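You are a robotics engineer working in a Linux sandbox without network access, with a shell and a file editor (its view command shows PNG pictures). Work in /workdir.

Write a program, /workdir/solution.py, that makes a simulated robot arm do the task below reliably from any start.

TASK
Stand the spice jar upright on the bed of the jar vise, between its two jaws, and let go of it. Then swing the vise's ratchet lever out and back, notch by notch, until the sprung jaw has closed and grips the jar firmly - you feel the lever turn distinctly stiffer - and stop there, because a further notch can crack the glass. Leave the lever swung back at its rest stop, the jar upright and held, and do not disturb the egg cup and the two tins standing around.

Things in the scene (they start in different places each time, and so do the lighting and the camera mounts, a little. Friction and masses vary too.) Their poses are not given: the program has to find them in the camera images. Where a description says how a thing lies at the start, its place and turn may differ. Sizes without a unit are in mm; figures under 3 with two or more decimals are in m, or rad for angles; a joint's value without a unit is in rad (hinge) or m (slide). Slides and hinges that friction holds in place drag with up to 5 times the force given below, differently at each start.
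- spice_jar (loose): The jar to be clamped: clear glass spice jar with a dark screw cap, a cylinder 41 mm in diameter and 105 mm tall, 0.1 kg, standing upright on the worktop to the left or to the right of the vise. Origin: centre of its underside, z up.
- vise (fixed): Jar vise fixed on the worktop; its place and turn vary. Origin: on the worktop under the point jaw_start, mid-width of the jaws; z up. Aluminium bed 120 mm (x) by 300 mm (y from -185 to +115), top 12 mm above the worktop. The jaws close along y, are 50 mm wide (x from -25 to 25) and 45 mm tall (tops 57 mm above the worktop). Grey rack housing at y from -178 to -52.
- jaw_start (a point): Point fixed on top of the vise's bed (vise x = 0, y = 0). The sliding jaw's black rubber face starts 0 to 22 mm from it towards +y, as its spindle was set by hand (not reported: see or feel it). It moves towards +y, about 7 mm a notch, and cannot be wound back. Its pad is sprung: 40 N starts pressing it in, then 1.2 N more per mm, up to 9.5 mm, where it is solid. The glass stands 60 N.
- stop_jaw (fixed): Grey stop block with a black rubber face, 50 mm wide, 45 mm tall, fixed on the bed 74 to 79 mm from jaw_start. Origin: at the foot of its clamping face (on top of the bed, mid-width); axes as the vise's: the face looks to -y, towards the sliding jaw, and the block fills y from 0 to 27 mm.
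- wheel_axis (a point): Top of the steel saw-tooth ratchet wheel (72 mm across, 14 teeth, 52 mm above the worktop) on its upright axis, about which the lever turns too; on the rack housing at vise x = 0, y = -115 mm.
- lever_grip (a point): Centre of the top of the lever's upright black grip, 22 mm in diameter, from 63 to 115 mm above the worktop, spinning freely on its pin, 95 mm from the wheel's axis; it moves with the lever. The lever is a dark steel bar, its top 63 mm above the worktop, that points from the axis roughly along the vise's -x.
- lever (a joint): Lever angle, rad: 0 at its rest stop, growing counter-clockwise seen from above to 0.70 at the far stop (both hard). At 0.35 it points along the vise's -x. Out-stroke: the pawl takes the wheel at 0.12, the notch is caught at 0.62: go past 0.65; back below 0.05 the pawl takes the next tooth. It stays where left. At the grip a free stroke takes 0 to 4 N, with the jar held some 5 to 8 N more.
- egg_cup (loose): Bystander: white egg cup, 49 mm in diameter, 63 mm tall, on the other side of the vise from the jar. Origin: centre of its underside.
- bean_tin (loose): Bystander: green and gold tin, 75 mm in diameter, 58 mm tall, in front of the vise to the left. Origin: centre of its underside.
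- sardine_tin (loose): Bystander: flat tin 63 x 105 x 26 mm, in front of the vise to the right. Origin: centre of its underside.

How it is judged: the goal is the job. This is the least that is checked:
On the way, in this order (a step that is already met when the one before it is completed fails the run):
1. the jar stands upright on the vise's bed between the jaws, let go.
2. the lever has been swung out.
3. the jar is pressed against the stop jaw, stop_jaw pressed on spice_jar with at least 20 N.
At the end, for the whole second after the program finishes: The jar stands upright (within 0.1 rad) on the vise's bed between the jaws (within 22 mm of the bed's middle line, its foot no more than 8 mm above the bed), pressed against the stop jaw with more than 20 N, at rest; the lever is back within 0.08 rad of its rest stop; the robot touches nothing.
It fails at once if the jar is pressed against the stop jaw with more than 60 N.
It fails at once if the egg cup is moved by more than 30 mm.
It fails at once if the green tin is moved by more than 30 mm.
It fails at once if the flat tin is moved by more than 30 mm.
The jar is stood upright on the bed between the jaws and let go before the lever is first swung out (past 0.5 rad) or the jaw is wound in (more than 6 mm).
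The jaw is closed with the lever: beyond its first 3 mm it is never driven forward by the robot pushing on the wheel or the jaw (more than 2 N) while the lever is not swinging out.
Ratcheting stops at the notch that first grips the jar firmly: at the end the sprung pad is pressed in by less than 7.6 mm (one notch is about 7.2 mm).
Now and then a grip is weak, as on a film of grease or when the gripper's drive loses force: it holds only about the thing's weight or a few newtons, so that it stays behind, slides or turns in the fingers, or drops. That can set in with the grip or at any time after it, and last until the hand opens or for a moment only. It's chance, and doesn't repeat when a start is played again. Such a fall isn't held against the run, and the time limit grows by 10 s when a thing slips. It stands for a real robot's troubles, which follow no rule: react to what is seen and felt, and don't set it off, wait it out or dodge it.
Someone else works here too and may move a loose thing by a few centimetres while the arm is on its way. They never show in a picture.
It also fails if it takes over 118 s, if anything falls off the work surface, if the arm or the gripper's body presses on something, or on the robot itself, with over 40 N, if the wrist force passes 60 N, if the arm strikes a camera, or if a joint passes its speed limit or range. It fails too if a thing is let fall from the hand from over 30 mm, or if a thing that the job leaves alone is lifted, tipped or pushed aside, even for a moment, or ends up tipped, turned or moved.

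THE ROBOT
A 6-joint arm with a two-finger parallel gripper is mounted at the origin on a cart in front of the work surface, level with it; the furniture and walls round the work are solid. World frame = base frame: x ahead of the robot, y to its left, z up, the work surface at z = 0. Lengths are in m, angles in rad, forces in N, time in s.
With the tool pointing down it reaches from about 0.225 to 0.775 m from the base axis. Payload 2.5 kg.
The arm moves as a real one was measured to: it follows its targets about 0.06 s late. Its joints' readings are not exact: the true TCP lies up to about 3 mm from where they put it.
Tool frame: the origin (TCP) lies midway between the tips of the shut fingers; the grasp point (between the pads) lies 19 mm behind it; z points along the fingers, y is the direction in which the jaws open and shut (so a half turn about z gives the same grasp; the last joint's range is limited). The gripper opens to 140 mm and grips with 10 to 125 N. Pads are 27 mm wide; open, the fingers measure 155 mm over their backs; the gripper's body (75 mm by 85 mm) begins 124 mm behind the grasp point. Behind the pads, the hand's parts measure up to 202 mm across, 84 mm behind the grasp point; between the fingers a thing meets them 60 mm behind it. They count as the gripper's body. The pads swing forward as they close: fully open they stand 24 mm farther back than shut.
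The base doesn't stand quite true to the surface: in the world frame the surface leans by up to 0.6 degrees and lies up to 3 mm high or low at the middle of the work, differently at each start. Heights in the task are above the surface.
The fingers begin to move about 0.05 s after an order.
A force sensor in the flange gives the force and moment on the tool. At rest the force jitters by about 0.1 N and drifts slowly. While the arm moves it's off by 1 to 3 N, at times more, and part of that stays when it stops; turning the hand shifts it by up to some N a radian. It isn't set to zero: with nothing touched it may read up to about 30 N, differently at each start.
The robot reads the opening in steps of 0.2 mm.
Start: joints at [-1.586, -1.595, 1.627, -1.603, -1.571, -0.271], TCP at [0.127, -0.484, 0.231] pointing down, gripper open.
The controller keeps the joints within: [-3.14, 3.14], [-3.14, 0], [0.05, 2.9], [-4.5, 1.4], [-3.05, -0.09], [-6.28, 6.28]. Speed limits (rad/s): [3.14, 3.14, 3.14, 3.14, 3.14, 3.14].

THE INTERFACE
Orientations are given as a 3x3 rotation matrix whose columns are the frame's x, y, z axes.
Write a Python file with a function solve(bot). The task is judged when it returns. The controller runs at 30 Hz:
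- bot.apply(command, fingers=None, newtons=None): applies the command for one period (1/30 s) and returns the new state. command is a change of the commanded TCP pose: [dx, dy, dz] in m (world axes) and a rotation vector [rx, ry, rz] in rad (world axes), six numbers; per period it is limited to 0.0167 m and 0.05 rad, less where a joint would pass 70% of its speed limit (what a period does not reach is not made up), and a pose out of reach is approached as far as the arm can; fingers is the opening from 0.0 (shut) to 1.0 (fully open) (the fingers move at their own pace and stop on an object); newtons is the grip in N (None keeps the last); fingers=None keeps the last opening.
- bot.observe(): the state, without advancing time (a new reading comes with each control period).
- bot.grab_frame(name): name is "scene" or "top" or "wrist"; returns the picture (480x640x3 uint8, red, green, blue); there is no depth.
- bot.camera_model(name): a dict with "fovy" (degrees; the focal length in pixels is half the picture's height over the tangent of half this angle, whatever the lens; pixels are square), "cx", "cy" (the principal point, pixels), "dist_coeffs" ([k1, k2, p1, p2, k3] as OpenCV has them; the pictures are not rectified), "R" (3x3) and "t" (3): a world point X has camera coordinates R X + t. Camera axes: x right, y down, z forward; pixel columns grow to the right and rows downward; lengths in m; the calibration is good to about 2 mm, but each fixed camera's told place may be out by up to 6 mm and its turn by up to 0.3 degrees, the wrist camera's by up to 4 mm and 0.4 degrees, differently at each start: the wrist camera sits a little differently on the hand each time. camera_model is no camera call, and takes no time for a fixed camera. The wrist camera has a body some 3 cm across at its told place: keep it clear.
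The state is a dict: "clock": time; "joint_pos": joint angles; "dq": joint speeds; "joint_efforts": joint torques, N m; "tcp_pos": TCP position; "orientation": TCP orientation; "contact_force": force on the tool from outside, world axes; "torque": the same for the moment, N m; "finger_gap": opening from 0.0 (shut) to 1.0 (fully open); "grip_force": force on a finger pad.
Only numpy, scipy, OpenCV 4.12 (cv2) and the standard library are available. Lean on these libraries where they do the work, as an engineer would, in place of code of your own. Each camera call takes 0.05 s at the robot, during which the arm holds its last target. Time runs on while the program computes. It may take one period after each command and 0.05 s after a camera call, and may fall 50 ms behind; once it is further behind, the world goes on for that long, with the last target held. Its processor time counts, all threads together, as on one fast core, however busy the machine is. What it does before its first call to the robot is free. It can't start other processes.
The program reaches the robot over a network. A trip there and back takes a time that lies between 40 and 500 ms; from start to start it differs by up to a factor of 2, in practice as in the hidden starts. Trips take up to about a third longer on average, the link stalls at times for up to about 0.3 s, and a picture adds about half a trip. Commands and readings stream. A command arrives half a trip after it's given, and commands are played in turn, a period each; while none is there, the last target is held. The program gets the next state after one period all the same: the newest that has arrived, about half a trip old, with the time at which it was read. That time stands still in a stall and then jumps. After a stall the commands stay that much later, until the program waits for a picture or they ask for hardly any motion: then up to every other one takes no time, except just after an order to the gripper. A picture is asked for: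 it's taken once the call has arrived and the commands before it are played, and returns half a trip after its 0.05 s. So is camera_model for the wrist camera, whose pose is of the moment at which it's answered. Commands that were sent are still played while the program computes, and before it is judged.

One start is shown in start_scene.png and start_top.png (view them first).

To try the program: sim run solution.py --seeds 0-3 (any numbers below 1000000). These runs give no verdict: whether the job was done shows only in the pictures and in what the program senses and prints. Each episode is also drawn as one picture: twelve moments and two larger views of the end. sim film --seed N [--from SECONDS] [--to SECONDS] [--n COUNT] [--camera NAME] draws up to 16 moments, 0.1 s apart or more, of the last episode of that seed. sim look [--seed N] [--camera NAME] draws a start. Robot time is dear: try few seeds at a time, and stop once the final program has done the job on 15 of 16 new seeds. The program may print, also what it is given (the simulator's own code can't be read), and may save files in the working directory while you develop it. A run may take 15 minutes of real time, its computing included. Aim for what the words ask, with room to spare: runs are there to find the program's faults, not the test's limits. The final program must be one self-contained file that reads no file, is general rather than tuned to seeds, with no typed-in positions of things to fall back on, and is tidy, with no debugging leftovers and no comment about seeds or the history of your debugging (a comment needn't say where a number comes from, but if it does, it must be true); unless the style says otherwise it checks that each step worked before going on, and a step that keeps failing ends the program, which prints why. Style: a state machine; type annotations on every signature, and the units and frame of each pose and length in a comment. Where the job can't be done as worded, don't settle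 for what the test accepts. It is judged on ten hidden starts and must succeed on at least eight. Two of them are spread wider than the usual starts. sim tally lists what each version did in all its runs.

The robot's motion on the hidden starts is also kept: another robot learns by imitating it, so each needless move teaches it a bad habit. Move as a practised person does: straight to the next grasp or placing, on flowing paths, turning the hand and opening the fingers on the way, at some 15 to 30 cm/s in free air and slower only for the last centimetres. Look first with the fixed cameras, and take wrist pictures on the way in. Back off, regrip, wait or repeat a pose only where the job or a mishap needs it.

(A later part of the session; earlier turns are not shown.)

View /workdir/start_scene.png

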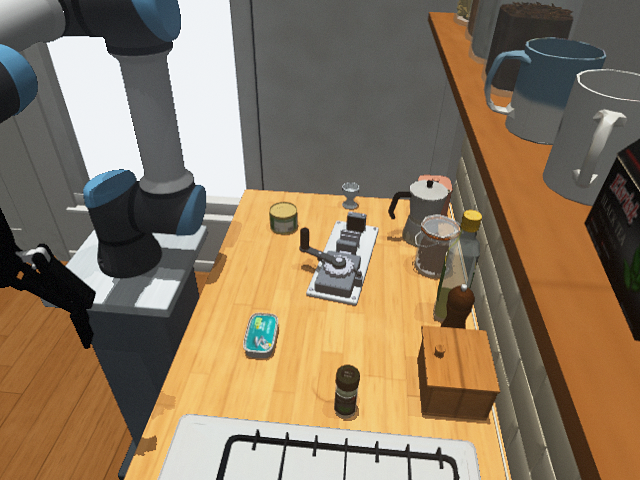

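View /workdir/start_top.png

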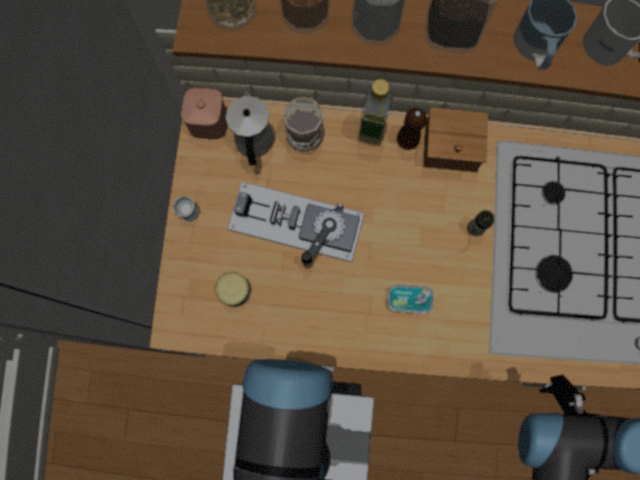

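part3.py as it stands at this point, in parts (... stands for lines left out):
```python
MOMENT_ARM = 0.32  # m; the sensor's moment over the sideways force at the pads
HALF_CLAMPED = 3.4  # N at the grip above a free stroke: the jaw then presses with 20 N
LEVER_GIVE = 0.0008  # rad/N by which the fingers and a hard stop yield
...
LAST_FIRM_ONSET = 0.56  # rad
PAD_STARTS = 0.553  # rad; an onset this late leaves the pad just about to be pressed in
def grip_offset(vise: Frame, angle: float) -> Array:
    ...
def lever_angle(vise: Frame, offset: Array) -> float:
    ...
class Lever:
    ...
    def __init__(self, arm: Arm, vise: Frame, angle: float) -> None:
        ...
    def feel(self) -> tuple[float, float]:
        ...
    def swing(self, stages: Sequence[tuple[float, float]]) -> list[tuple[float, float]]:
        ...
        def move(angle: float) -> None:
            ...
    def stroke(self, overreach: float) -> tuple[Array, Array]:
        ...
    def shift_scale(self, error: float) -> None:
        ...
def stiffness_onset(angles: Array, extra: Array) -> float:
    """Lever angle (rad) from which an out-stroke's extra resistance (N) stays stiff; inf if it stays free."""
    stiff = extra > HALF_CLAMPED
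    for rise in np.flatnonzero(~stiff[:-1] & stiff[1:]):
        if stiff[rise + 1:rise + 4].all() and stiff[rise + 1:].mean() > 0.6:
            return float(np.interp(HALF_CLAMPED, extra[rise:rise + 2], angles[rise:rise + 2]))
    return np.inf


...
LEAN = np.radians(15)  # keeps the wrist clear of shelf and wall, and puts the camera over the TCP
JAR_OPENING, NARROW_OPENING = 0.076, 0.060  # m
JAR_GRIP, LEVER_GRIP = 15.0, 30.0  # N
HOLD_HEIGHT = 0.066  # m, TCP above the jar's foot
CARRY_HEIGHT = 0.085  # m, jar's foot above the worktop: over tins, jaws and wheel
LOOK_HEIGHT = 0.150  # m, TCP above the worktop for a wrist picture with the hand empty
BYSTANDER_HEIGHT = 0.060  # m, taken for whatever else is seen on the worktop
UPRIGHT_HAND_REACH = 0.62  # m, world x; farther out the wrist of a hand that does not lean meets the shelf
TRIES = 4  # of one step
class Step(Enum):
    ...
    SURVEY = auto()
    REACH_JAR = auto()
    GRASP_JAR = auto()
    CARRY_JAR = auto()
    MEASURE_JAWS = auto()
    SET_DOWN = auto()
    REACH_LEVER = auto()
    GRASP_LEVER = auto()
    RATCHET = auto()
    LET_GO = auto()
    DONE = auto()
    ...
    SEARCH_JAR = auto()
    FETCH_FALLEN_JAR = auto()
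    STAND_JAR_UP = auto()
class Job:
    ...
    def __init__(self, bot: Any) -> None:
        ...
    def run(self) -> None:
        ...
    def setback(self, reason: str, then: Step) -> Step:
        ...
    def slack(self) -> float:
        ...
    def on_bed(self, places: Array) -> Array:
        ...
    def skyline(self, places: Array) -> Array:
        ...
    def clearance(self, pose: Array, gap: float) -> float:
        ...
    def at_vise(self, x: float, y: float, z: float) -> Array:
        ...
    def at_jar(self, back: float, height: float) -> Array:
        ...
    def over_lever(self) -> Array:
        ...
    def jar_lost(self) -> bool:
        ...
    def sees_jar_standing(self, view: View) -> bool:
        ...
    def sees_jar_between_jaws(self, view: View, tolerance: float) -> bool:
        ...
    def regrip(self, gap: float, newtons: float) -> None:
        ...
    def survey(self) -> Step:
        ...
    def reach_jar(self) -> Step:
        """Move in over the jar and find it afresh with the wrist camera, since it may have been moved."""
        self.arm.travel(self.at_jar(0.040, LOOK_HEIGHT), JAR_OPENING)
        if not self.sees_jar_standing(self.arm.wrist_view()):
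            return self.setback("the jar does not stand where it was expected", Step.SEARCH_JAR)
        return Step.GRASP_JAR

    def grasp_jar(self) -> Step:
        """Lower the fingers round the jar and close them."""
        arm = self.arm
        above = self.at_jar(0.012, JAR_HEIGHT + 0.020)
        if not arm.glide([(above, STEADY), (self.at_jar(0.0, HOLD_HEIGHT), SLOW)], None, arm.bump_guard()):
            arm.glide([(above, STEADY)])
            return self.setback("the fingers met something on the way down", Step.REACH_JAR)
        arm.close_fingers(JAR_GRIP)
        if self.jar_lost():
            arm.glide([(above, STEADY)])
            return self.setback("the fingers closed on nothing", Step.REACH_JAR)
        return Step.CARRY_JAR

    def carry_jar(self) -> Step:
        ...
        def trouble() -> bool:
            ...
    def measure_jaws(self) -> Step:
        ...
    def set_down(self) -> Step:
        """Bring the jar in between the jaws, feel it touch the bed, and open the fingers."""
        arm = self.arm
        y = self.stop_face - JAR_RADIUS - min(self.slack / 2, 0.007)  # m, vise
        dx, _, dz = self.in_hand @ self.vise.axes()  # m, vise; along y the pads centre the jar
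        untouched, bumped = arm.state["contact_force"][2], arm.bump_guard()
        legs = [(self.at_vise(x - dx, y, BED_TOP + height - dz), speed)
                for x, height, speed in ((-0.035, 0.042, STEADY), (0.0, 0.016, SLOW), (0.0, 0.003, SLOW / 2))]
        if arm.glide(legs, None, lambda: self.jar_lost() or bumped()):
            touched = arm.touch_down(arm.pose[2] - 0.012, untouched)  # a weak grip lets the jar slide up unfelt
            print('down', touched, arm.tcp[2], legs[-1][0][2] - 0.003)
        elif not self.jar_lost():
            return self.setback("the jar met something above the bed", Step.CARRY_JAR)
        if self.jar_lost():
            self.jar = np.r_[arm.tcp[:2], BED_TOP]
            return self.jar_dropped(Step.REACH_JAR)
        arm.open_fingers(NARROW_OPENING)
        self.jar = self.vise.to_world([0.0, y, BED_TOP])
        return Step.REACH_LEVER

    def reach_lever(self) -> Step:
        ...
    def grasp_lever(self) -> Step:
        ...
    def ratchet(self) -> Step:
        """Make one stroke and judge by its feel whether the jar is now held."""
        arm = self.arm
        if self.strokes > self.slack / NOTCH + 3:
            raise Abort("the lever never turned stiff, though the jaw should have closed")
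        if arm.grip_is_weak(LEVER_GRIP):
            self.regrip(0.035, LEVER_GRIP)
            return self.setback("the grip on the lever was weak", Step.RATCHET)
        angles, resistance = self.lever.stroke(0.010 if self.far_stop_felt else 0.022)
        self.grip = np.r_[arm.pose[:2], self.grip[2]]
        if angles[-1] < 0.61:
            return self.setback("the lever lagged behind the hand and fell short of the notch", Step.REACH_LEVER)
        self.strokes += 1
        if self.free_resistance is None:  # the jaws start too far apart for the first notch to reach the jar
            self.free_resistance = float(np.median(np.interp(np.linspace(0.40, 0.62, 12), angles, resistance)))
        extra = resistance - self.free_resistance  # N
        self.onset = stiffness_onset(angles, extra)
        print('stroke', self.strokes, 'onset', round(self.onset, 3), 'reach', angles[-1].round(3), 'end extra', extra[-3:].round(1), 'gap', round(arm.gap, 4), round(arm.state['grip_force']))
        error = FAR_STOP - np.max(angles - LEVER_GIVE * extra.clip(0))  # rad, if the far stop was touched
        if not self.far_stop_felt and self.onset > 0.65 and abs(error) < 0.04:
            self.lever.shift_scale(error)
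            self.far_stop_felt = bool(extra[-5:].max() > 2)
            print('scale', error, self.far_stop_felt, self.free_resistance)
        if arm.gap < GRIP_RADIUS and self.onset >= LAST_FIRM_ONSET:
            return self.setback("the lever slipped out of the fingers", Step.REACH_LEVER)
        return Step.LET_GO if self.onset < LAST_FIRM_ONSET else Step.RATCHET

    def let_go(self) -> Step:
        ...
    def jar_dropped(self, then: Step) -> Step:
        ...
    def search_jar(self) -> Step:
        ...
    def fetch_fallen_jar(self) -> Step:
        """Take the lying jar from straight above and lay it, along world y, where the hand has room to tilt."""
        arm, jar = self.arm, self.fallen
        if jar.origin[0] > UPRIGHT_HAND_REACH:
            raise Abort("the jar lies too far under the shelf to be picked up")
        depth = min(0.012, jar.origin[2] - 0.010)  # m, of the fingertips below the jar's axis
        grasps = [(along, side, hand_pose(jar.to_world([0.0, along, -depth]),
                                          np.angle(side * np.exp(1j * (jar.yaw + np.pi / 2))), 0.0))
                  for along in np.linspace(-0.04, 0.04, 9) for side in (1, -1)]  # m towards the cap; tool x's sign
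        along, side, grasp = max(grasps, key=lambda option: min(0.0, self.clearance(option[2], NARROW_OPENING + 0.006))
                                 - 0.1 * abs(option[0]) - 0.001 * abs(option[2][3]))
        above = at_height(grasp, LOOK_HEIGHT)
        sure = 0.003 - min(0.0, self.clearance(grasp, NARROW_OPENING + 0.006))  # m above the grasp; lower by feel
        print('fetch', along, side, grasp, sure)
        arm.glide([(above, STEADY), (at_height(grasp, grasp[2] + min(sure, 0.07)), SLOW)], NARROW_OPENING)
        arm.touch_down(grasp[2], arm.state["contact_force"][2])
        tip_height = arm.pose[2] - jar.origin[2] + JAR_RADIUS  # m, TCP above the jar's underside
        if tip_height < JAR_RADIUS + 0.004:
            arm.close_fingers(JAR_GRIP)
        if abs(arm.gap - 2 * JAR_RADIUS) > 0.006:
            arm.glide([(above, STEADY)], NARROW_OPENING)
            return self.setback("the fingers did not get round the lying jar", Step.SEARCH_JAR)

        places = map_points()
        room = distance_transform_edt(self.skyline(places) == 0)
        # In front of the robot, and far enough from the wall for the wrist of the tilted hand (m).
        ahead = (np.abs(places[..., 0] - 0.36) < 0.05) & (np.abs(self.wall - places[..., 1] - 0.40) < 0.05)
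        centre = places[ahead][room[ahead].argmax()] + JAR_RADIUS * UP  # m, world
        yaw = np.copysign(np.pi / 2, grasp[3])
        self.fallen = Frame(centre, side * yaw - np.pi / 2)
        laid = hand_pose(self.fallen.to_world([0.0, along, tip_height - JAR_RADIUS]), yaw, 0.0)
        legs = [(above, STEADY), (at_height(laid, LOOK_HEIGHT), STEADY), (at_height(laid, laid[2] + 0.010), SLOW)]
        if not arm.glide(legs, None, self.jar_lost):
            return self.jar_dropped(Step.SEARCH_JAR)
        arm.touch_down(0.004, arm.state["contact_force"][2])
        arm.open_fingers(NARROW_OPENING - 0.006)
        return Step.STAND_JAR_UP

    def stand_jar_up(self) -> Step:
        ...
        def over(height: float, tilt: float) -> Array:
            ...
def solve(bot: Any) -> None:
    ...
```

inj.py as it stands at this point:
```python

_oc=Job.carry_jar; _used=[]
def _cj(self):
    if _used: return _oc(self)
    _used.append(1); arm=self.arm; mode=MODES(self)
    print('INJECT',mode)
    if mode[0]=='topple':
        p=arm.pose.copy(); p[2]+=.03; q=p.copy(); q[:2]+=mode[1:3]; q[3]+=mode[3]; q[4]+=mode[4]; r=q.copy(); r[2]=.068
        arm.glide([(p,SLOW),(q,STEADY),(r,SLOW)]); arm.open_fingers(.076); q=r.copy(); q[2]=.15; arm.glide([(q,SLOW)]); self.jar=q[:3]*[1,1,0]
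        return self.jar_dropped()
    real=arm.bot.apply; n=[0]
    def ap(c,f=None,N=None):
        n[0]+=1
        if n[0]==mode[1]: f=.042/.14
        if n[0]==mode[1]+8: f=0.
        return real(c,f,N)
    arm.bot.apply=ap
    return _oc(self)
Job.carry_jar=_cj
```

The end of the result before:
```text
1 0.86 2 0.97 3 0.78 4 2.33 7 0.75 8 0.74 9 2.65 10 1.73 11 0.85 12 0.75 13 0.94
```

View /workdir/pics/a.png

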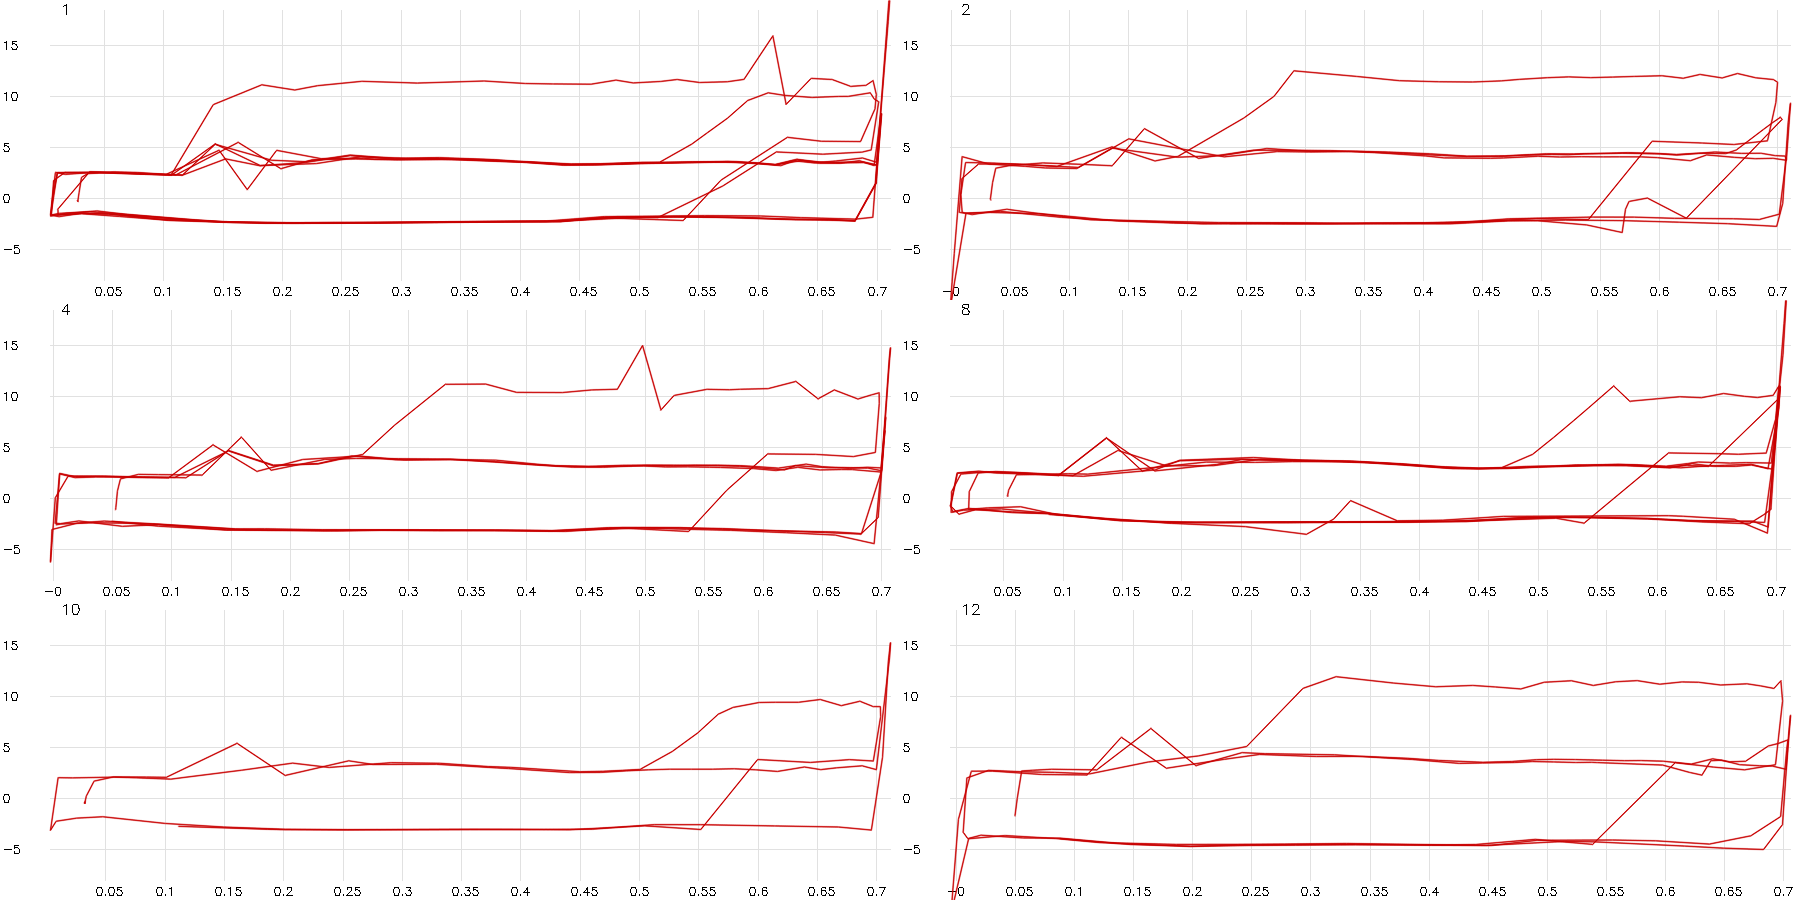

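```bash
cd /workdir; python3 - <<'E'
def rep(s,a,b):
    assert a in s,a
    return s.replace(a,b)
s=open('part3.py').read()
s=rep(s,"self.at_jar(0.040, LOOK_HEIGHT), JAR_OPENING","self.at_jar(0.035, JAR_HEIGHT + 0.030), JAR_OPENING")
s=rep(s,"above = self.at_jar(0.012, JAR_HEIGHT + 0.020)","above = self.at_jar(0.010, JAR_HEIGHT + 0.018)")
s=rep(s,"else 0.022)","else 0.016)")
s=rep(s,"np.interp(HALF_CLAMPED, extra[rise:rise + 2], angles[rise:rise + 2])","np.interp(HALF_CLAMPED, extra[rise:rise + 2].clip(0, 2 * HALF_CLAMPED), angles[rise:rise + 2])")
s=rep(s,'''        print('stroke',''','''        print(f"Notch {self.strokes}:", f"stiff from {self.onset:.3f} rad" if self.onset < 0.65 else "free")
        print('stroke',''')
s=rep(s,"touched = arm.touch_down(","arm.touch_down(").replace("print('down', touched,","print('down',")
open('part3.py','w').write(s)
E
sed -i 's/self.jar_dropped()/self.jar_dropped(Step.REACH_JAR)/' inj.py
cat > build.sh <<'E'
cat part1.py part2.py part3.py | grep -v "^ *print('" > solution.py
E
sh build.sh; awk 'length>120{print FILENAME": "FNR": "length}' solution.py; wc -l solution.py; sed -n '325,1100p' solution.py
```

```text
solution.py: 378: 121
solution.py: 1063: 121
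1078 solution.py

    face is the vise y (m) that the jaw's face had in the first picture.
    """
    cell = 0.0005  # m
    size = (80, int((face + 0.025) / cell))  # cells; from behind the carrier block to the springs
    old, new = (view.plan(view.light, Frame(vise.to_world([-0.020, y, JAW_TOP]), vise.yaw), cell, (size[0], rows))
                for view, y, rows in ((before, -0.042, size[1]), (after, -0.044 + travel, size[1] + 8)))
    return float(cv2.matchTemplate(new, old, cv2.TM_CCOEFF_NORMED).max())


def newly_covered(before: View, after: View) -> Array:
    """Layer that is 1 where a fixed camera now shows a thing that was not there, and 0 for mere shadows."""
    old, new = (cv2.GaussianBlur(view.rgb, (0, 0), 1.0) + 10 for view in (before, after))
    change = np.log(new / old)
    change -= np.median(change[::8, ::8], axis=(0, 1))
    brighter = change.mean(axis=2)
    evidence = np.max([np.ptp(change, axis=2) / 0.08 - 0.5, brighter / 0.15 - 0.4, -brighter / 0.6 - 0.1], axis=0)
    corners = after.project(map_points()[[0, 0, -1, -1], [0, -1, -1, 0]])  # pixels
    searched = cv2.fillConvexPoly(np.zeros_like(brighter), corners.astype(np.int32), 1.0)
    return (evidence.clip(0, 1) * after.not_wood() * searched).astype(np.float32)


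def find_fallen_jar(before: Sequence[View], after: Sequence[View]) -> Frame | None:
    """Frame at the jar's centre with y along it, from top and scene views before and after it fell."""
    (top, scene), (from_above, from_aside) = after, map(newly_covered, before, after)
    jar, score = find_rectangle(top, from_above, JAR_RADIUS, 2 * JAR_RADIUS, JAR_HEIGHT)
    if score < 0.15:
        return None
    # Its height: where on the top camera's line of sight the scene camera sees it too.
    heights = np.arange(0.0, 0.11, 0.003)  # m, world
    centres = top.eye + np.outer((top.eye[2] - heights) / (top.eye[2] - JAR_RADIUS), jar.origin - top.eye)
    body = np.array([[0.016 * np.cos(angle), y, 0.016 * np.sin(angle)] for angle in np.arange(8) * np.pi / 4
                     for y in np.linspace(-0.048, 0.048, 9)]) @ jar.axes().T  # m, world axes
    cover = scene.sample(from_aside, centres[:, None] + body).mean(axis=1)
    centre = np.average(centres, axis=0, weights=np.maximum(cover - 0.8 * cover.max(), 1e-9))
    return Frame(centre if centre[2] > JAR_RADIUS + 0.008 else jar.origin, jar.yaw)


def refine_fallen_jar(top: View, wrist: View, jar: Frame) -> Frame:
    """The lying jar's frame, y towards its cap, found by matching its look from the top camera in a wrist picture."""
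    cell, margin = 0.0015, 14  # m, cells
    size = np.array([38, 82])  # cells

    def patch(view: View, yaw: float, cells: Array) -> Array:
        corner = Frame(Frame(jar.origin, yaw).to_world(np.r_[-cell * cells / 2, 0]), yaw)
        return view.plan(view.rgb, corner, cell, (int(cells[0]), int(cells[1])))

    pattern = patch(top, jar.yaw, size)
    best, found = -1.0, jar
    for yaw in jar.yaw + np.radians([-4, -2, 0, 2, 4]):
        area = cv2.GaussianBlur(patch(wrist, yaw, size + 2 * margin), (0, 0), 1.5)
        _, score, _, place = cv2.minMaxLoc(cv2.matchTemplate(area, pattern, cv2.TM_CCOEFF_NORMED))
        if score > best:
            best, found = score, Frame(Frame(jar.origin, yaw).to_world(np.r_[cell * np.subtract(place, margin), 0]), yaw)
    cap = np.array([[x, y, 0] for x in np.linspace(-0.012, 0.012, 5) for y in np.linspace(0.035, 0.047, 4)])  # m, jar
    return darker_end_ahead(wrist, found, cap)


# ---------------------------------------------------------------- moving

RATE = 30.0  # Hz
FAST, STEADY, SLOW = 0.30, 0.22, 0.12  # m/s
TURN_SPEED = 1.2  # rad/s
Leg = tuple[Array, float]  # a hand pose and the speed (m/s) on the way to it


def hand_pose(place: Array, yaw: float, lean: float) -> Array:
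    """Hand pose from the TCP's place (m, world) and two angles (rad)."""
    return np.r_[place, yaw, lean]


def at_height(pose: Array, z: float) -> Array:
    """The hand pose with its TCP moved to a height z (m, world)."""
    return np.r_[pose[:2], z, pose[3:]]


def attitude(pose: Array) -> Rotation:
    """The tool frame's orientation (world) at a hand pose."""
    return Rotation.from_euler("ZYX", [pose[3], -pose[4], np.pi])


def hand_outline(pose: Array, gap: float) -> Array:
    """Outermost points (m, world) of fingers, knuckles, body, camera and wrist at a pose and an opening (m)."""
    pad = gap / 2
    sections = [(PAD_HALF_WIDTH, pad, 0.0), (PAD_HALF_WIDTH, pad + 0.008, 0.0), (PAD_HALF_WIDTH, pad + 0.018, -0.045),
                (0.020, pad + KNUCKLE_OVERHANG, -0.090), (0.038, 0.043, -0.143), (0.045, 0.045, -0.300)]  # m, tool
    points = [[sx * x, sy * y, z] for x, y, z in sections for sx in (-1, 0, 1) for sy in (-1, 1)]
    return attitude(pose).apply(points + [[0.085, -0.008, -0.220]]) + pose[:3]


def smoothed(path: Array, window: int) -> Array:
    """A path of one row a period with its start, corners and end rounded over 2 window periods."""
    path = np.pad(path, ((window - 1, window - 1), (0, 0)), "edge")
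    for _ in range(2):
        path = uniform_filter1d(path, window, axis=0, mode="nearest")
    return path[1:]


class Arm:
    """The robot, with the hand pose last commanded and the state last read."""

    def __init__(self, bot: Any) -> None:
        self.bot = bot
        self.state: dict[str, Any] = bot.observe()
        yaw, pitch, _ = Rotation.from_matrix(self.state["orientation"]).as_euler("ZYX")
        self.pose = hand_pose(self.tcp, yaw, -pitch)
        self.start_pose = self.pose.copy()
        self.fixed_cameras = {name: bot.camera_model(name) for name in ("top", "scene")}
        self.wrist_camera = bot.camera_model("wrist")
        # The wrist camera on the hand: a point X (m, tool) has camera coordinates turn X + shift.
        self.camera_turn = self.wrist_camera["R"] @ self.state["orientation"]
        self.camera_shift = self.wrist_camera["R"] @ self.tcp + self.wrist_camera["t"]
        self.camera_checked = False

    @property
    def tcp(self) -> Array:
        """The TCP as last read (m, world)."""
        return np.asarray(self.state["tcp_pos"])

    @property
    def gap(self) -> float:
        """The fingers' opening as last read (m)."""
        return self.state["finger_gap"] * FULL_OPENING

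    def step(self, pose: Array, gap: float | None = None, newtons: float | None = None) -> None:
        """Command a hand pose for one period, and optionally an opening (m) and a grip (N)."""
        turn = (attitude(pose) * attitude(self.pose).inv()).as_rotvec()
        fingers = None if gap is None else gap / FULL_OPENING
        self.state = self.bot.apply(np.r_[pose[:3] - self.pose[:3], turn], fingers, newtons)
        self.pose = pose.copy()

    def glide(self, legs: Sequence[Leg], gap: float | None = None,
              interrupt: Callable[[], bool] | None = None) -> bool:
        """Flow through the legs without stopping; brake and return False if interrupt() comes true."""
        corners = [self.pose]
        for pose, speed in legs:
            change = pose - corners[-1]
            duration = max(np.linalg.norm(change[:3]) / speed, np.linalg.norm(change[3:]) / TURN_SPEED)
            corners.extend(np.linspace(corners[-1], pose, int(duration * RATE) + 2)[1:])
        for pose in smoothed(np.array(corners), 6):
            stride = pose - self.pose
            self.step(pose, gap)
            gap = None
            if interrupt is not None and interrupt():
                for share in (0.8, 0.6, 0.4, 0.2):
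                    self.step(self.pose + share * stride)
                return False
        return True

    def travel(self, goal: Array, gap: float) -> None:
        """Cross free air to a hand pose, swinging round the robot's base, and set the opening (m) on the way."""
        legs = [(goal, FAST)]
        halfway = (self.pose + goal) / 2
        radius, least = np.hypot(*halfway[:2]), min(0.38, np.hypot(*self.pose[:2]), np.hypot(*goal[:2]))  # m
        if radius < least:
            halfway[:2] *= least / radius
            legs.insert(0, (halfway, FAST))
        self.glide(legs, gap)

    def touch_down(self, floor: float, untouched: float) -> bool:
        """Feel downwards, at most to a TCP height floor (m, world), and end resting lightly on what is met.

        untouched (N, world z) is the force read with nothing touched. Returns whether something was met.
        """
        touched = False
        for _ in range(int(12 * RATE)):
            touched = self.state["contact_force"][2] - untouched > 4
            if touched or self.tcp[2] < floor + 0.001:
                break
            # Never far ahead of the late readings, so that the touch stays light.
            lower = np.clip(max(self.tcp[2] - 0.002, floor), self.pose[2] - 0.00022, self.pose[2])
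            self.step(at_height(self.pose, lower))
        if touched:
            self.step(at_height(self.pose, min(self.tcp[2], self.pose[2] + 0.015)))
        return touched

    def open_fingers(self, gap: float) -> None:
        """Order an opening (m) and hold still until the pads are off what they held."""
        free = min(self.gap + 0.005, gap - 0.003)  # m
        self.step(self.pose, gap)
        for _ in range(int(2 * RATE)):
            if self.gap > free:
                return
            self.step(self.pose)
        raise Abort("the fingers do not open")

    def close_fingers(self, newtons: float) -> None:
        """Close with a grip (N) and hold still until the pads have come to rest."""
        self.step(self.pose, 0.0, newtons)
        for _ in range(int(2 * RATE)):
            before, was = self.state, self.gap
            self.step(self.pose)
            pressing = min(before["grip_force"], self.state["grip_force"]) > 0.2
            fresh = self.state["clock"] > before["clock"]
            if self.gap < 0.002 or (pressing and fresh and abs(was - self.gap) < 0.0005):
                return

    def grip_is_weak(self, newtons: float) -> bool:
        """Whether the pads press much less than the grip (N) ordered."""
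        return self.state["grip_force"] < 0.6 * newtons

    def bump_guard(self) -> Callable[[], bool]:
        """A test of whether the hand has run into something since now."""
        untouched = self.state["contact_force"]  # N, world
        return lambda: bool(np.linalg.norm(self.state["contact_force"] - untouched) > 12)

    def fixed_view(self, name: str) -> View:
        """A new picture from a fixed camera."""
        return View(self.bot.grab_frame(name), self.fixed_cameras[name])

    def wrist_view(self) -> View:
        """A new wrist picture. The first, taken with the fingers open, corrects the camera's place."""
        picture = self.bot.grab_frame("wrist")
        self.state = self.bot.observe()
        axes = self.state["orientation"]
        turn = self.camera_turn @ axes.T

        def view() -> View:
            return View(picture, {**self.wrist_camera, "R": turn, "t": self.camera_shift - turn @ self.tcp})

        if not self.camera_checked:
            slip = find_camera_slip(view(), self.tcp, axes, self.gap)
            self.camera_shift = self.camera_shift + self.camera_turn @ slip.clip(-0.006, 0.006)
            self.camera_checked = True
        return view()


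# ---------------------------------------------------------------- the lever

MOMENT_ARM = 0.32  # m; the sensor's moment over the sideways force at the pads
HALF_CLAMPED = 3.4  # N at the grip above a free stroke: the jaw then presses with 20 N
LEVER_GIVE = 0.0008  # rad/N by which the fingers and a hard stop yield
# Behind a caught notch the wheel falls back to where it was at a lever angle of 0.58. Stiffness that
# sets in before that stays as a grip; stiffness that sets in later is lost, and takes one more notch.
LAST_FIRM_ONSET = 0.56  # rad
PAD_STARTS = 0.553  # rad; an onset this late leaves the pad just about to be pressed in


def grip_offset(vise: Frame, angle: float) -> Array:
    """From the wheel's axis to the lever's grip (m, world) at a lever angle (rad)."""
    return LEVER_LENGTH * heading(vise.yaw + np.pi - LEVER_SQUARE + angle)


def lever_angle(vise: Frame, offset: Array) -> float:
    """Lever angle (rad) at which the grip lies at offset (m, world) from the wheel's axis."""
    x, y, _ = offset @ vise.axes()
    return float(LEVER_SQUARE - np.arctan2(y, -x))


class Lever:
    """The ratchet lever, held by its grip."""

    def __init__(self, arm: Arm, vise: Frame, angle: float) -> None:
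        self.arm, self.vise = arm, vise
        self.angle = angle  # rad, as commanded
        self.centre = arm.pose[:3] - grip_offset(vise, angle)  # m, world: centre of the TCP's arc
        self.closed_gap = arm.gap  # m

    def feel(self) -> tuple[float, float]:
        """The lever's angle (rad) and its resistance to swinging out (N, with the sensor's offset in it).

        The resistance is taken from the moment, which motion disturbs far less than the force.
        """
        offset = self.arm.tcp - self.centre
        play = max(self.arm.gap - self.closed_gap, 0.0) / 2  # m; fingers forced apart leave the grip behind
        return (lever_angle(self.vise, offset) - play / LEVER_LENGTH,
                float(-self.arm.state["torque"][:2] @ offset[:2] / LEVER_LENGTH / MOMENT_ARM))

    def swing(self, stages: Sequence[tuple[float, float]]) -> list[tuple[float, float]]:
        """Swing through stages of an angle (rad) and the grip's speed (m/s); returns each fresh feel()."""
        angles = [self.angle]
        for angle, speed in stages:
            if angles[-1] > FAR_STOP:
                angles.extend([angles[-1]] * 4)  # so that smoothing does not cut the turning point short
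            periods = int(abs(angle - angles[-1]) * LEVER_LENGTH / speed * RATE) + 1
            angles.extend(np.linspace(angles[-1], angle, periods + 1)[1:])
        start, self.angle = self.angle, angles[-1]
        felt: dict[float, tuple[float, float]] = {}  # by the reading's time

        def move(angle: float) -> None:
            self.arm.step(np.r_[self.centre + grip_offset(self.vise, angle), self.arm.pose[3:]])
            if felt or self.feel()[0] < start + 0.25:  # readings lag: the first are still of the last swing
                felt[self.arm.state["clock"]] = self.feel()

        for angle in smoothed(np.c_[angles], 3)[:, 0]:
            move(angle)
        for _ in range(int(2 * RATE)):  # until the readings too are on the way back
            if felt and self.feel()[0] <= max(self.angle + 0.03, max(felt.values())[0] - 0.15):
                break
            move(self.angle)
        return list(felt.values()) or [self.feel()]

    def stroke(self, overreach: float) -> tuple[Array, Array]:
        """Swing out to overreach (rad) past the far stop and back to rest, slowest where the feel decides.

        Returns the angles (rad) and resistances (N) felt on the way out.
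        """
        angles, resistance = np.array(self.swing([(0.45, 0.12), (FAR_STOP + overreach, 0.055), (0.0, 0.15)])).T
< truncated lines 302-498 >
...e seen", Step.SURVEY)
        self.bystanders = find_bystanders(top, open_ground & (np.linalg.norm(places - self.jar, axis=2) > 0.045))
        return Step.REACH_JAR

    def reach_jar(self) -> Step:
        """Move in over the jar and find it afresh with the wrist camera, since it may have been moved."""
        self.arm.travel(self.at_jar(0.035, JAR_HEIGHT + 0.030), JAR_OPENING)
        if not self.sees_jar_standing(self.arm.wrist_view()):
            return self.setback("the jar does not stand where it was expected", Step.SEARCH_JAR)
        return Step.GRASP_JAR

    def grasp_jar(self) -> Step:
        """Lower the fingers round the jar and close them."""
        arm = self.arm
        above = self.at_jar(0.010, JAR_HEIGHT + 0.018)
        if not arm.glide([(above, STEADY), (self.at_jar(0.0, HOLD_HEIGHT), SLOW)], None, arm.bump_guard()):
            arm.glide([(above, STEADY)])
            return self.setback("the fingers met something on the way down", Step.REACH_JAR)
        arm.close_fingers(JAR_GRIP)
        if self.jar_lost():
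            arm.glide([(above, STEADY)])
            return self.setback("the fingers closed on nothing", Step.REACH_JAR)
        return Step.CARRY_JAR

    def carry_jar(self) -> Step:
        """Lift the jar and carry it to just in front of the jaws."""
        arm = self.arm
        start = arm.pose
        height = CARRY_HEIGHT + HOLD_HEIGHT  # m, world z of the TCP
        lifted = at_height(start, height - 0.008)
        goal = self.at_vise(-0.085, 0.050, height - 0.010)
        way = (goal - lifted)[:2]  # m, world
        share = np.clip((self.grip[:2] - lifted[:2]) @ way / (way @ way), 0.2, 0.8)
        passing = at_height(lifted + share * (goal - lifted), height)
        aside = passing[:2] - self.grip[:2]  # m, world; the lever's grip is too tall to pass over
        passing[:2] = self.grip[:2] + aside * max(1.0, 0.058 / np.linalg.norm(aside))
        legs = [(at_height(start, start[2] + 0.012), SLOW), (lifted, STEADY), (passing, FAST), (goal, STEADY)]

        def trouble() -> bool:
            """The jar is gone, or the grip has sagged while the jar can still be put straight back."""
            if self.jar_lost():
                return True
            self.jar = arm.tcp * [1, 1, 0]
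            return arm.grip_is_weak(JAR_GRIP) and arm.pose[2] < start[2] + 0.018

        if arm.glide(legs, None, trouble):
            return Step.MEASURE_JAWS
        if self.jar_lost():
            return self.jar_dropped(Step.REACH_JAR)
        arm.glide([(start, SLOW)])
        self.regrip(NARROW_OPENING, JAR_GRIP)
        return self.setback("the grip on the jar was weak", Step.CARRY_JAR)

    def measure_jaws(self) -> Step:
        """Measure the vise, its jaws and the held jar in one wrist picture."""
        arm = self.arm
        view = arm.wrist_view()
        if self.jar_lost():
            return self.jar_dropped(Step.REACH_JAR)
        vise = refine_vise(view, self.vise)
        if vise is None:
            return self.setback("the vise's bed does not show in the wrist picture", Step.MEASURE_JAWS)
        self.vise, self.grip = vise, vise.to_world(self.vise.to_local(self.grip))
        self.stop_face = float(np.clip(find_face(view, vise, STOP_FACE_RANGE, -1), *STOP_FACE_RANGE))
        self.jaw_face = float(np.clip(find_face(view, vise, JAW_FACE_RANGE, 1), *JAW_FACE_RANGE))
        rises = np.arange(0.0, 0.07, 0.008)  # m, of the cap above the TCP: the jar may have slid
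        cap, rim = max((find_disc(view, arm.tcp + rise * UP, CAP_RADIUS, 0.015) for rise in rises),
                       key=lambda found: found[1])
        self.in_hand = refine_disc(view, cap, CAP_RADIUS) - JAR_HEIGHT * UP - arm.tcp
        return Step.SET_DOWN

    def set_down(self) -> Step:
        """Bring the jar in between the jaws, feel it touch the bed, and open the fingers."""
        arm = self.arm
        y = self.stop_face - JAR_RADIUS - min(self.slack / 2, 0.007)  # m, vise
        dx, _, dz = self.in_hand @ self.vise.axes()  # m, vise; along y the pads centre the jar
        untouched, bumped = arm.state["contact_force"][2], arm.bump_guard()
        legs = [(self.at_vise(x - dx, y, BED_TOP + height - dz), speed)
                for x, height, speed in ((-0.035, 0.042, STEADY), (0.0, 0.016, SLOW), (0.0, 0.003, SLOW / 2))]
        if arm.glide(legs, None, lambda: self.jar_lost() or bumped()):
            arm.touch_down(arm.pose[2] - 0.012, untouched)  # a weak grip lets the jar slide up unfelt
        elif not self.jar_lost():
            return self.setback("the jar met something above the bed", Step.CARRY_JAR)
        if self.jar_lost():
            self.jar = np.r_[arm.tcp[:2], BED_TOP]
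            return self.jar_dropped(Step.REACH_JAR)
        arm.open_fingers(NARROW_OPENING)
        self.jar = self.vise.to_world([0.0, y, BED_TOP])
        return Step.REACH_LEVER

    def reach_lever(self) -> Step:
        """Rise off whatever is between the fingers, move over the lever, and check the jar from there."""
        x, y, _ = self.vise.to_local(self.arm.pose[:3])
        self.arm.glide([(self.at_vise(x - 0.018, y, LOOK_HEIGHT - 0.005), STEADY), (self.over_lever(), FAST)],
                       NARROW_OPENING)
        view = self.arm.wrist_view()
        if self.strokes == 0:
            if not self.sees_jar_between_jaws(view, 0.014):
                return self.setback("the jar does not stand in the middle of the jaws", Step.REACH_JAR)
            self.unwound_view = view
        grip, rim = find_disc(view, self.grip, GRIP_RADIUS, 0.025 if self.strokes == 0 else 0.07)
        radius = np.linalg.norm((self.vise.to_local(grip) - WHEEL_AXIS)[:2])  # m
        if rim < 0.35 or abs(radius - LEVER_LENGTH) > 0.007:
            return self.setback("the lever's grip is not to be seen", Step.REACH_LEVER)
        self.grip = grip
        return Step.GRASP_LEVER

    def grasp_lever(self) -> Step:
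        """Lower the fingers round the lever's grip and close them."""
        arm = self.arm
        x, y, _ = self.vise.to_local(self.grip)
        legs = [(self.at_vise(x - 0.007, y, GRIP_TOP + 0.012), STEADY), (self.at_vise(x, y, GRIP_TOP - 0.030), SLOW)]
        if not arm.glide(legs, None, arm.bump_guard()):
            return self.setback("the fingers met something on the way down", Step.REACH_LEVER)
        arm.close_fingers(LEVER_GRIP)
        if abs(arm.gap - 2 * GRIP_RADIUS) > 0.005:
            return self.setback("the fingers missed the lever's grip", Step.REACH_LEVER)
        self.lever = Lever(arm, self.vise, lever_angle(self.vise, self.grip - self.vise.to_world(WHEEL_AXIS)))
        self.far_stop_felt = False
        if self.onset < LAST_FIRM_ONSET or self.lever.angle > 0.09:
            self.lever.swing([(0.0, SLOW)])
        return Step.LET_GO if self.onset < LAST_FIRM_ONSET else Step.RATCHET

    def ratchet(self) -> Step:
        """Make one stroke and judge by its feel whether the jar is now held."""
        arm = self.arm
        if self.strokes > self.slack / NOTCH + 3:
            raise Abort("the lever never turned stiff, though the jaw should have closed")
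        if arm.grip_is_weak(LEVER_GRIP):
            self.regrip(0.035, LEVER_GRIP)
            return self.setback("the grip on the lever was weak", Step.RATCHET)
        angles, resistance = self.lever.stroke(0.010 if self.far_stop_felt else 0.016)
        self.grip = np.r_[arm.pose[:2], self.grip[2]]
        if angles[-1] < 0.61:
            return self.setback("the lever lagged behind the hand and fell short of the notch", Step.REACH_LEVER)
        self.strokes += 1
        if self.free_resistance is None:  # the jaws start too far apart for the first notch to reach the jar
            self.free_resistance = float(np.median(np.interp(np.linspace(0.40, 0.62, 12), angles, resistance)))
        extra = resistance - self.free_resistance  # N
        self.onset = stiffness_onset(angles, extra)
        print(f"Notch {self.strokes}:", f"stiff from {self.onset:.3f} rad" if self.onset < 0.65 else "free")
        error = FAR_STOP - np.max(angles - LEVER_GIVE * extra.clip(0))  # rad, if the far stop was touched
        if not self.far_stop_felt and self.onset > 0.65 and abs(error) < 0.04:
            self.lever.shift_scale(error)
            self.far_stop_felt = bool(extra[-5:].max() > 2)
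        if arm.gap < GRIP_RADIUS and self.onset >= LAST_FIRM_ONSET:
            return self.setback("the lever slipped out of the fingers", Step.REACH_LEVER)
        return Step.LET_GO if self.onset < LAST_FIRM_ONSET else Step.RATCHET

    def let_go(self) -> Step:
        """Release the lever at its rest stop, rise, and check the notch, the jar and the lever in a picture."""
        arm = self.arm
        self.grip = np.r_[arm.pose[:2], self.grip[2]]
        arm.open_fingers(NARROW_OPENING)
        arm.glide([(self.over_lever(), STEADY)])
        view = arm.wrist_view()
        travel = self.slack + (PAD_STARTS - self.onset) * JAW_GEARING  # m, of the jaw's carrier
        notches = min(round(travel / NOTCH), self.strokes)
        caught, missed = (jaw_match(self.unwound_view, view, self.vise, self.jaw_face, count * NOTCH)
                          for count in (notches, notches - 1))
        self.grip, _ = find_disc(view, self.grip, GRIP_RADIUS, 0.035)
        angle = lever_angle(self.vise, self.grip - self.vise.to_world(WHEEL_AXIS))
        if missed > max(caught + 0.2, 0.4):
            self.strokes, self.onset = notches - 1, np.inf
            return self.setback("the last notch was not caught", Step.GRASP_LEVER)
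        if angle > 0.06:
            return self.setback("the lever is not back at its rest stop", Step.GRASP_LEVER)
        if not self.sees_jar_between_jaws(view, 0.022):
            raise Abort("the jaw is closed, but the jar is not seen upright in it")
        return Step.DONE

    # The states after a mishap.

    def jar_dropped(self, then: Step) -> Step:
        """Lift the empty hand clear and go on with then."""
        if self.arm.pose[2] < LOOK_HEIGHT - 0.020:
            self.arm.glide([(at_height(self.arm.pose, LOOK_HEIGHT - 0.010), STEADY)])
        return self.setback("the jar slipped out of the fingers", then)

    def search_jar(self) -> Step:
        """Clear the fixed cameras' view, see what has changed, and look at that from close by."""
        arm = self.arm
        arm.travel(arm.start_pose, JAR_OPENING)
        views = arm.fixed_view("top"), arm.fixed_view("scene")
        jar = find_fallen_jar(self.first_views, views)
        if jar is None:
            raise Abort("the jar is nowhere to be seen on the worktop")
        self.jar = jar.origin * [1, 1, 0]
        arm.travel(self.at_jar(0.060, LOOK_HEIGHT + 0.020), JAR_OPENING)
        view = arm.wrist_view()
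        if self.sees_jar_standing(view):
            return Step.GRASP_JAR
        self.fallen = refine_fallen_jar(views[0], view, jar)
        return Step.FETCH_FALLEN_JAR

    def fetch_fallen_jar(self) -> Step:
        """Take the lying jar from straight above and lay it, along world y, where the hand has room to tilt."""
        arm, jar = self.arm, self.fallen
        if jar.origin[0] > UPRIGHT_HAND_REACH:
            raise Abort("the jar lies too far under the shelf to be picked up")
        depth = min(0.012, jar.origin[2] - 0.010)  # m, of the fingertips below the jar's axis
        grasps = [(along, side, hand_pose(jar.to_world([0.0, along, -depth]),
                                          np.angle(side * np.exp(1j * (jar.yaw + np.pi / 2))), 0.0))
                  for along in np.linspace(-0.04, 0.04, 9) for side in (1, -1)]  # m towards the cap; tool x's sign
        along, side, grasp = max(grasps, key=lambda option: min(0.0, self.clearance(option[2], NARROW_OPENING + 0.006))
                                 - 0.1 * abs(option[0]) - 0.001 * abs(option[2][3]))
        above = at_height(grasp, LOOK_HEIGHT)
        sure = 0.003 - min(0.0, self.clearance(grasp, NARROW_OPENING + 0.006))  # m above the grasp; lower by feel
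        arm.glide([(above, STEADY), (at_height(grasp, grasp[2] + min(sure, 0.07)), SLOW)], NARROW_OPENING)
        arm.touch_down(grasp[2], arm.state["contact_force"][2])
        tip_height = arm.pose[2] - jar.origin[2] + JAR_RADIUS  # m, TCP above the jar's underside
        if tip_height < JAR_RADIUS + 0.004:
            arm.close_fingers(JAR_GRIP)
        if abs(arm.gap - 2 * JAR_RADIUS) > 0.006:
            arm.glide([(above, STEADY)], NARROW_OPENING)
            return self.setback("the fingers did not get round the lying jar", Step.SEARCH_JAR)

        places = map_points()
        room = distance_transform_edt(self.skyline(places) == 0)
        # In front of the robot, and far enough from the wall for the wrist of the tilted hand (m).
        ahead = (np.abs(places[..., 0] - 0.36) < 0.05) & (np.abs(self.wall - places[..., 1] - 0.40) < 0.05)
        centre = places[ahead][room[ahead].argmax()] + JAR_RADIUS * UP  # m, world
        yaw = np.copysign(np.pi / 2, grasp[3])
        self.fallen = Frame(centre, side * yaw - np.pi / 2)
        laid = hand_pose(self.fallen.to_world([0.0, along, tip_height - JAR_RADIUS]), yaw, 0.0)
        legs = [(above, STEADY), (at_height(laid, LOOK_HEIGHT), STEADY), (at_height(laid, laid[2] + 0.010), SLOW)]
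        if not arm.glide(legs, None, self.jar_lost):
            return self.jar_dropped(Step.SEARCH_JAR)
        arm.touch_down(0.004, arm.state["contact_force"][2])
        arm.open_fingers(NARROW_OPENING - 0.006)
        return Step.STAND_JAR_UP

    def stand_jar_up(self) -> Step:
        """Regrip the lying jar with the hand tilted over its cap, turn it by a right angle, and stand it down."""
        arm, yaw = self.arm, self.arm.pose[3]
        lean = np.copysign(np.pi / 4, self.fallen.axes()[:, 1] @ heading(yaw))  # rad, once the jar stands
        hold = 0.058  # m, from the jar's foot to the TCP
        self.jar = self.fallen.to_world([0.0, hold - JAR_HEIGHT / 2, -JAR_RADIUS])

        def over(height: float, tilt: float) -> Array:
            return hand_pose(self.jar + height * UP, yaw, tilt)

        arm.glide([(over(0.018, -lean / 2), SLOW), (over(0.018, -lean), SLOW)])
        arm.close_fingers(JAR_GRIP)
        legs = [(over(0.060, -0.4 * lean), SLOW), (over(hold + 0.022, lean), SLOW), (over(hold + 0.008, lean), SLOW / 2)]
        if not arm.glide(legs, None, self.jar_lost):
            return self.jar_dropped(Step.SEARCH_JAR)
        arm.touch_down(hold - 0.015, arm.state["contact_force"][2])
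        arm.open_fingers(JAR_OPENING)
        arm.glide([(over(LOOK_HEIGHT - 0.010, 0.0), STEADY)])
        return Step.REACH_JAR


def solve(bot: Any) -> None:
    """Do the job, or print why it could not be done."""
    try:
        Job(bot).run()
        print("Done: the jar is clamped and the lever is back at rest.")
    except Abort as reason:
        print(f"Stopped: {reason}.")
```

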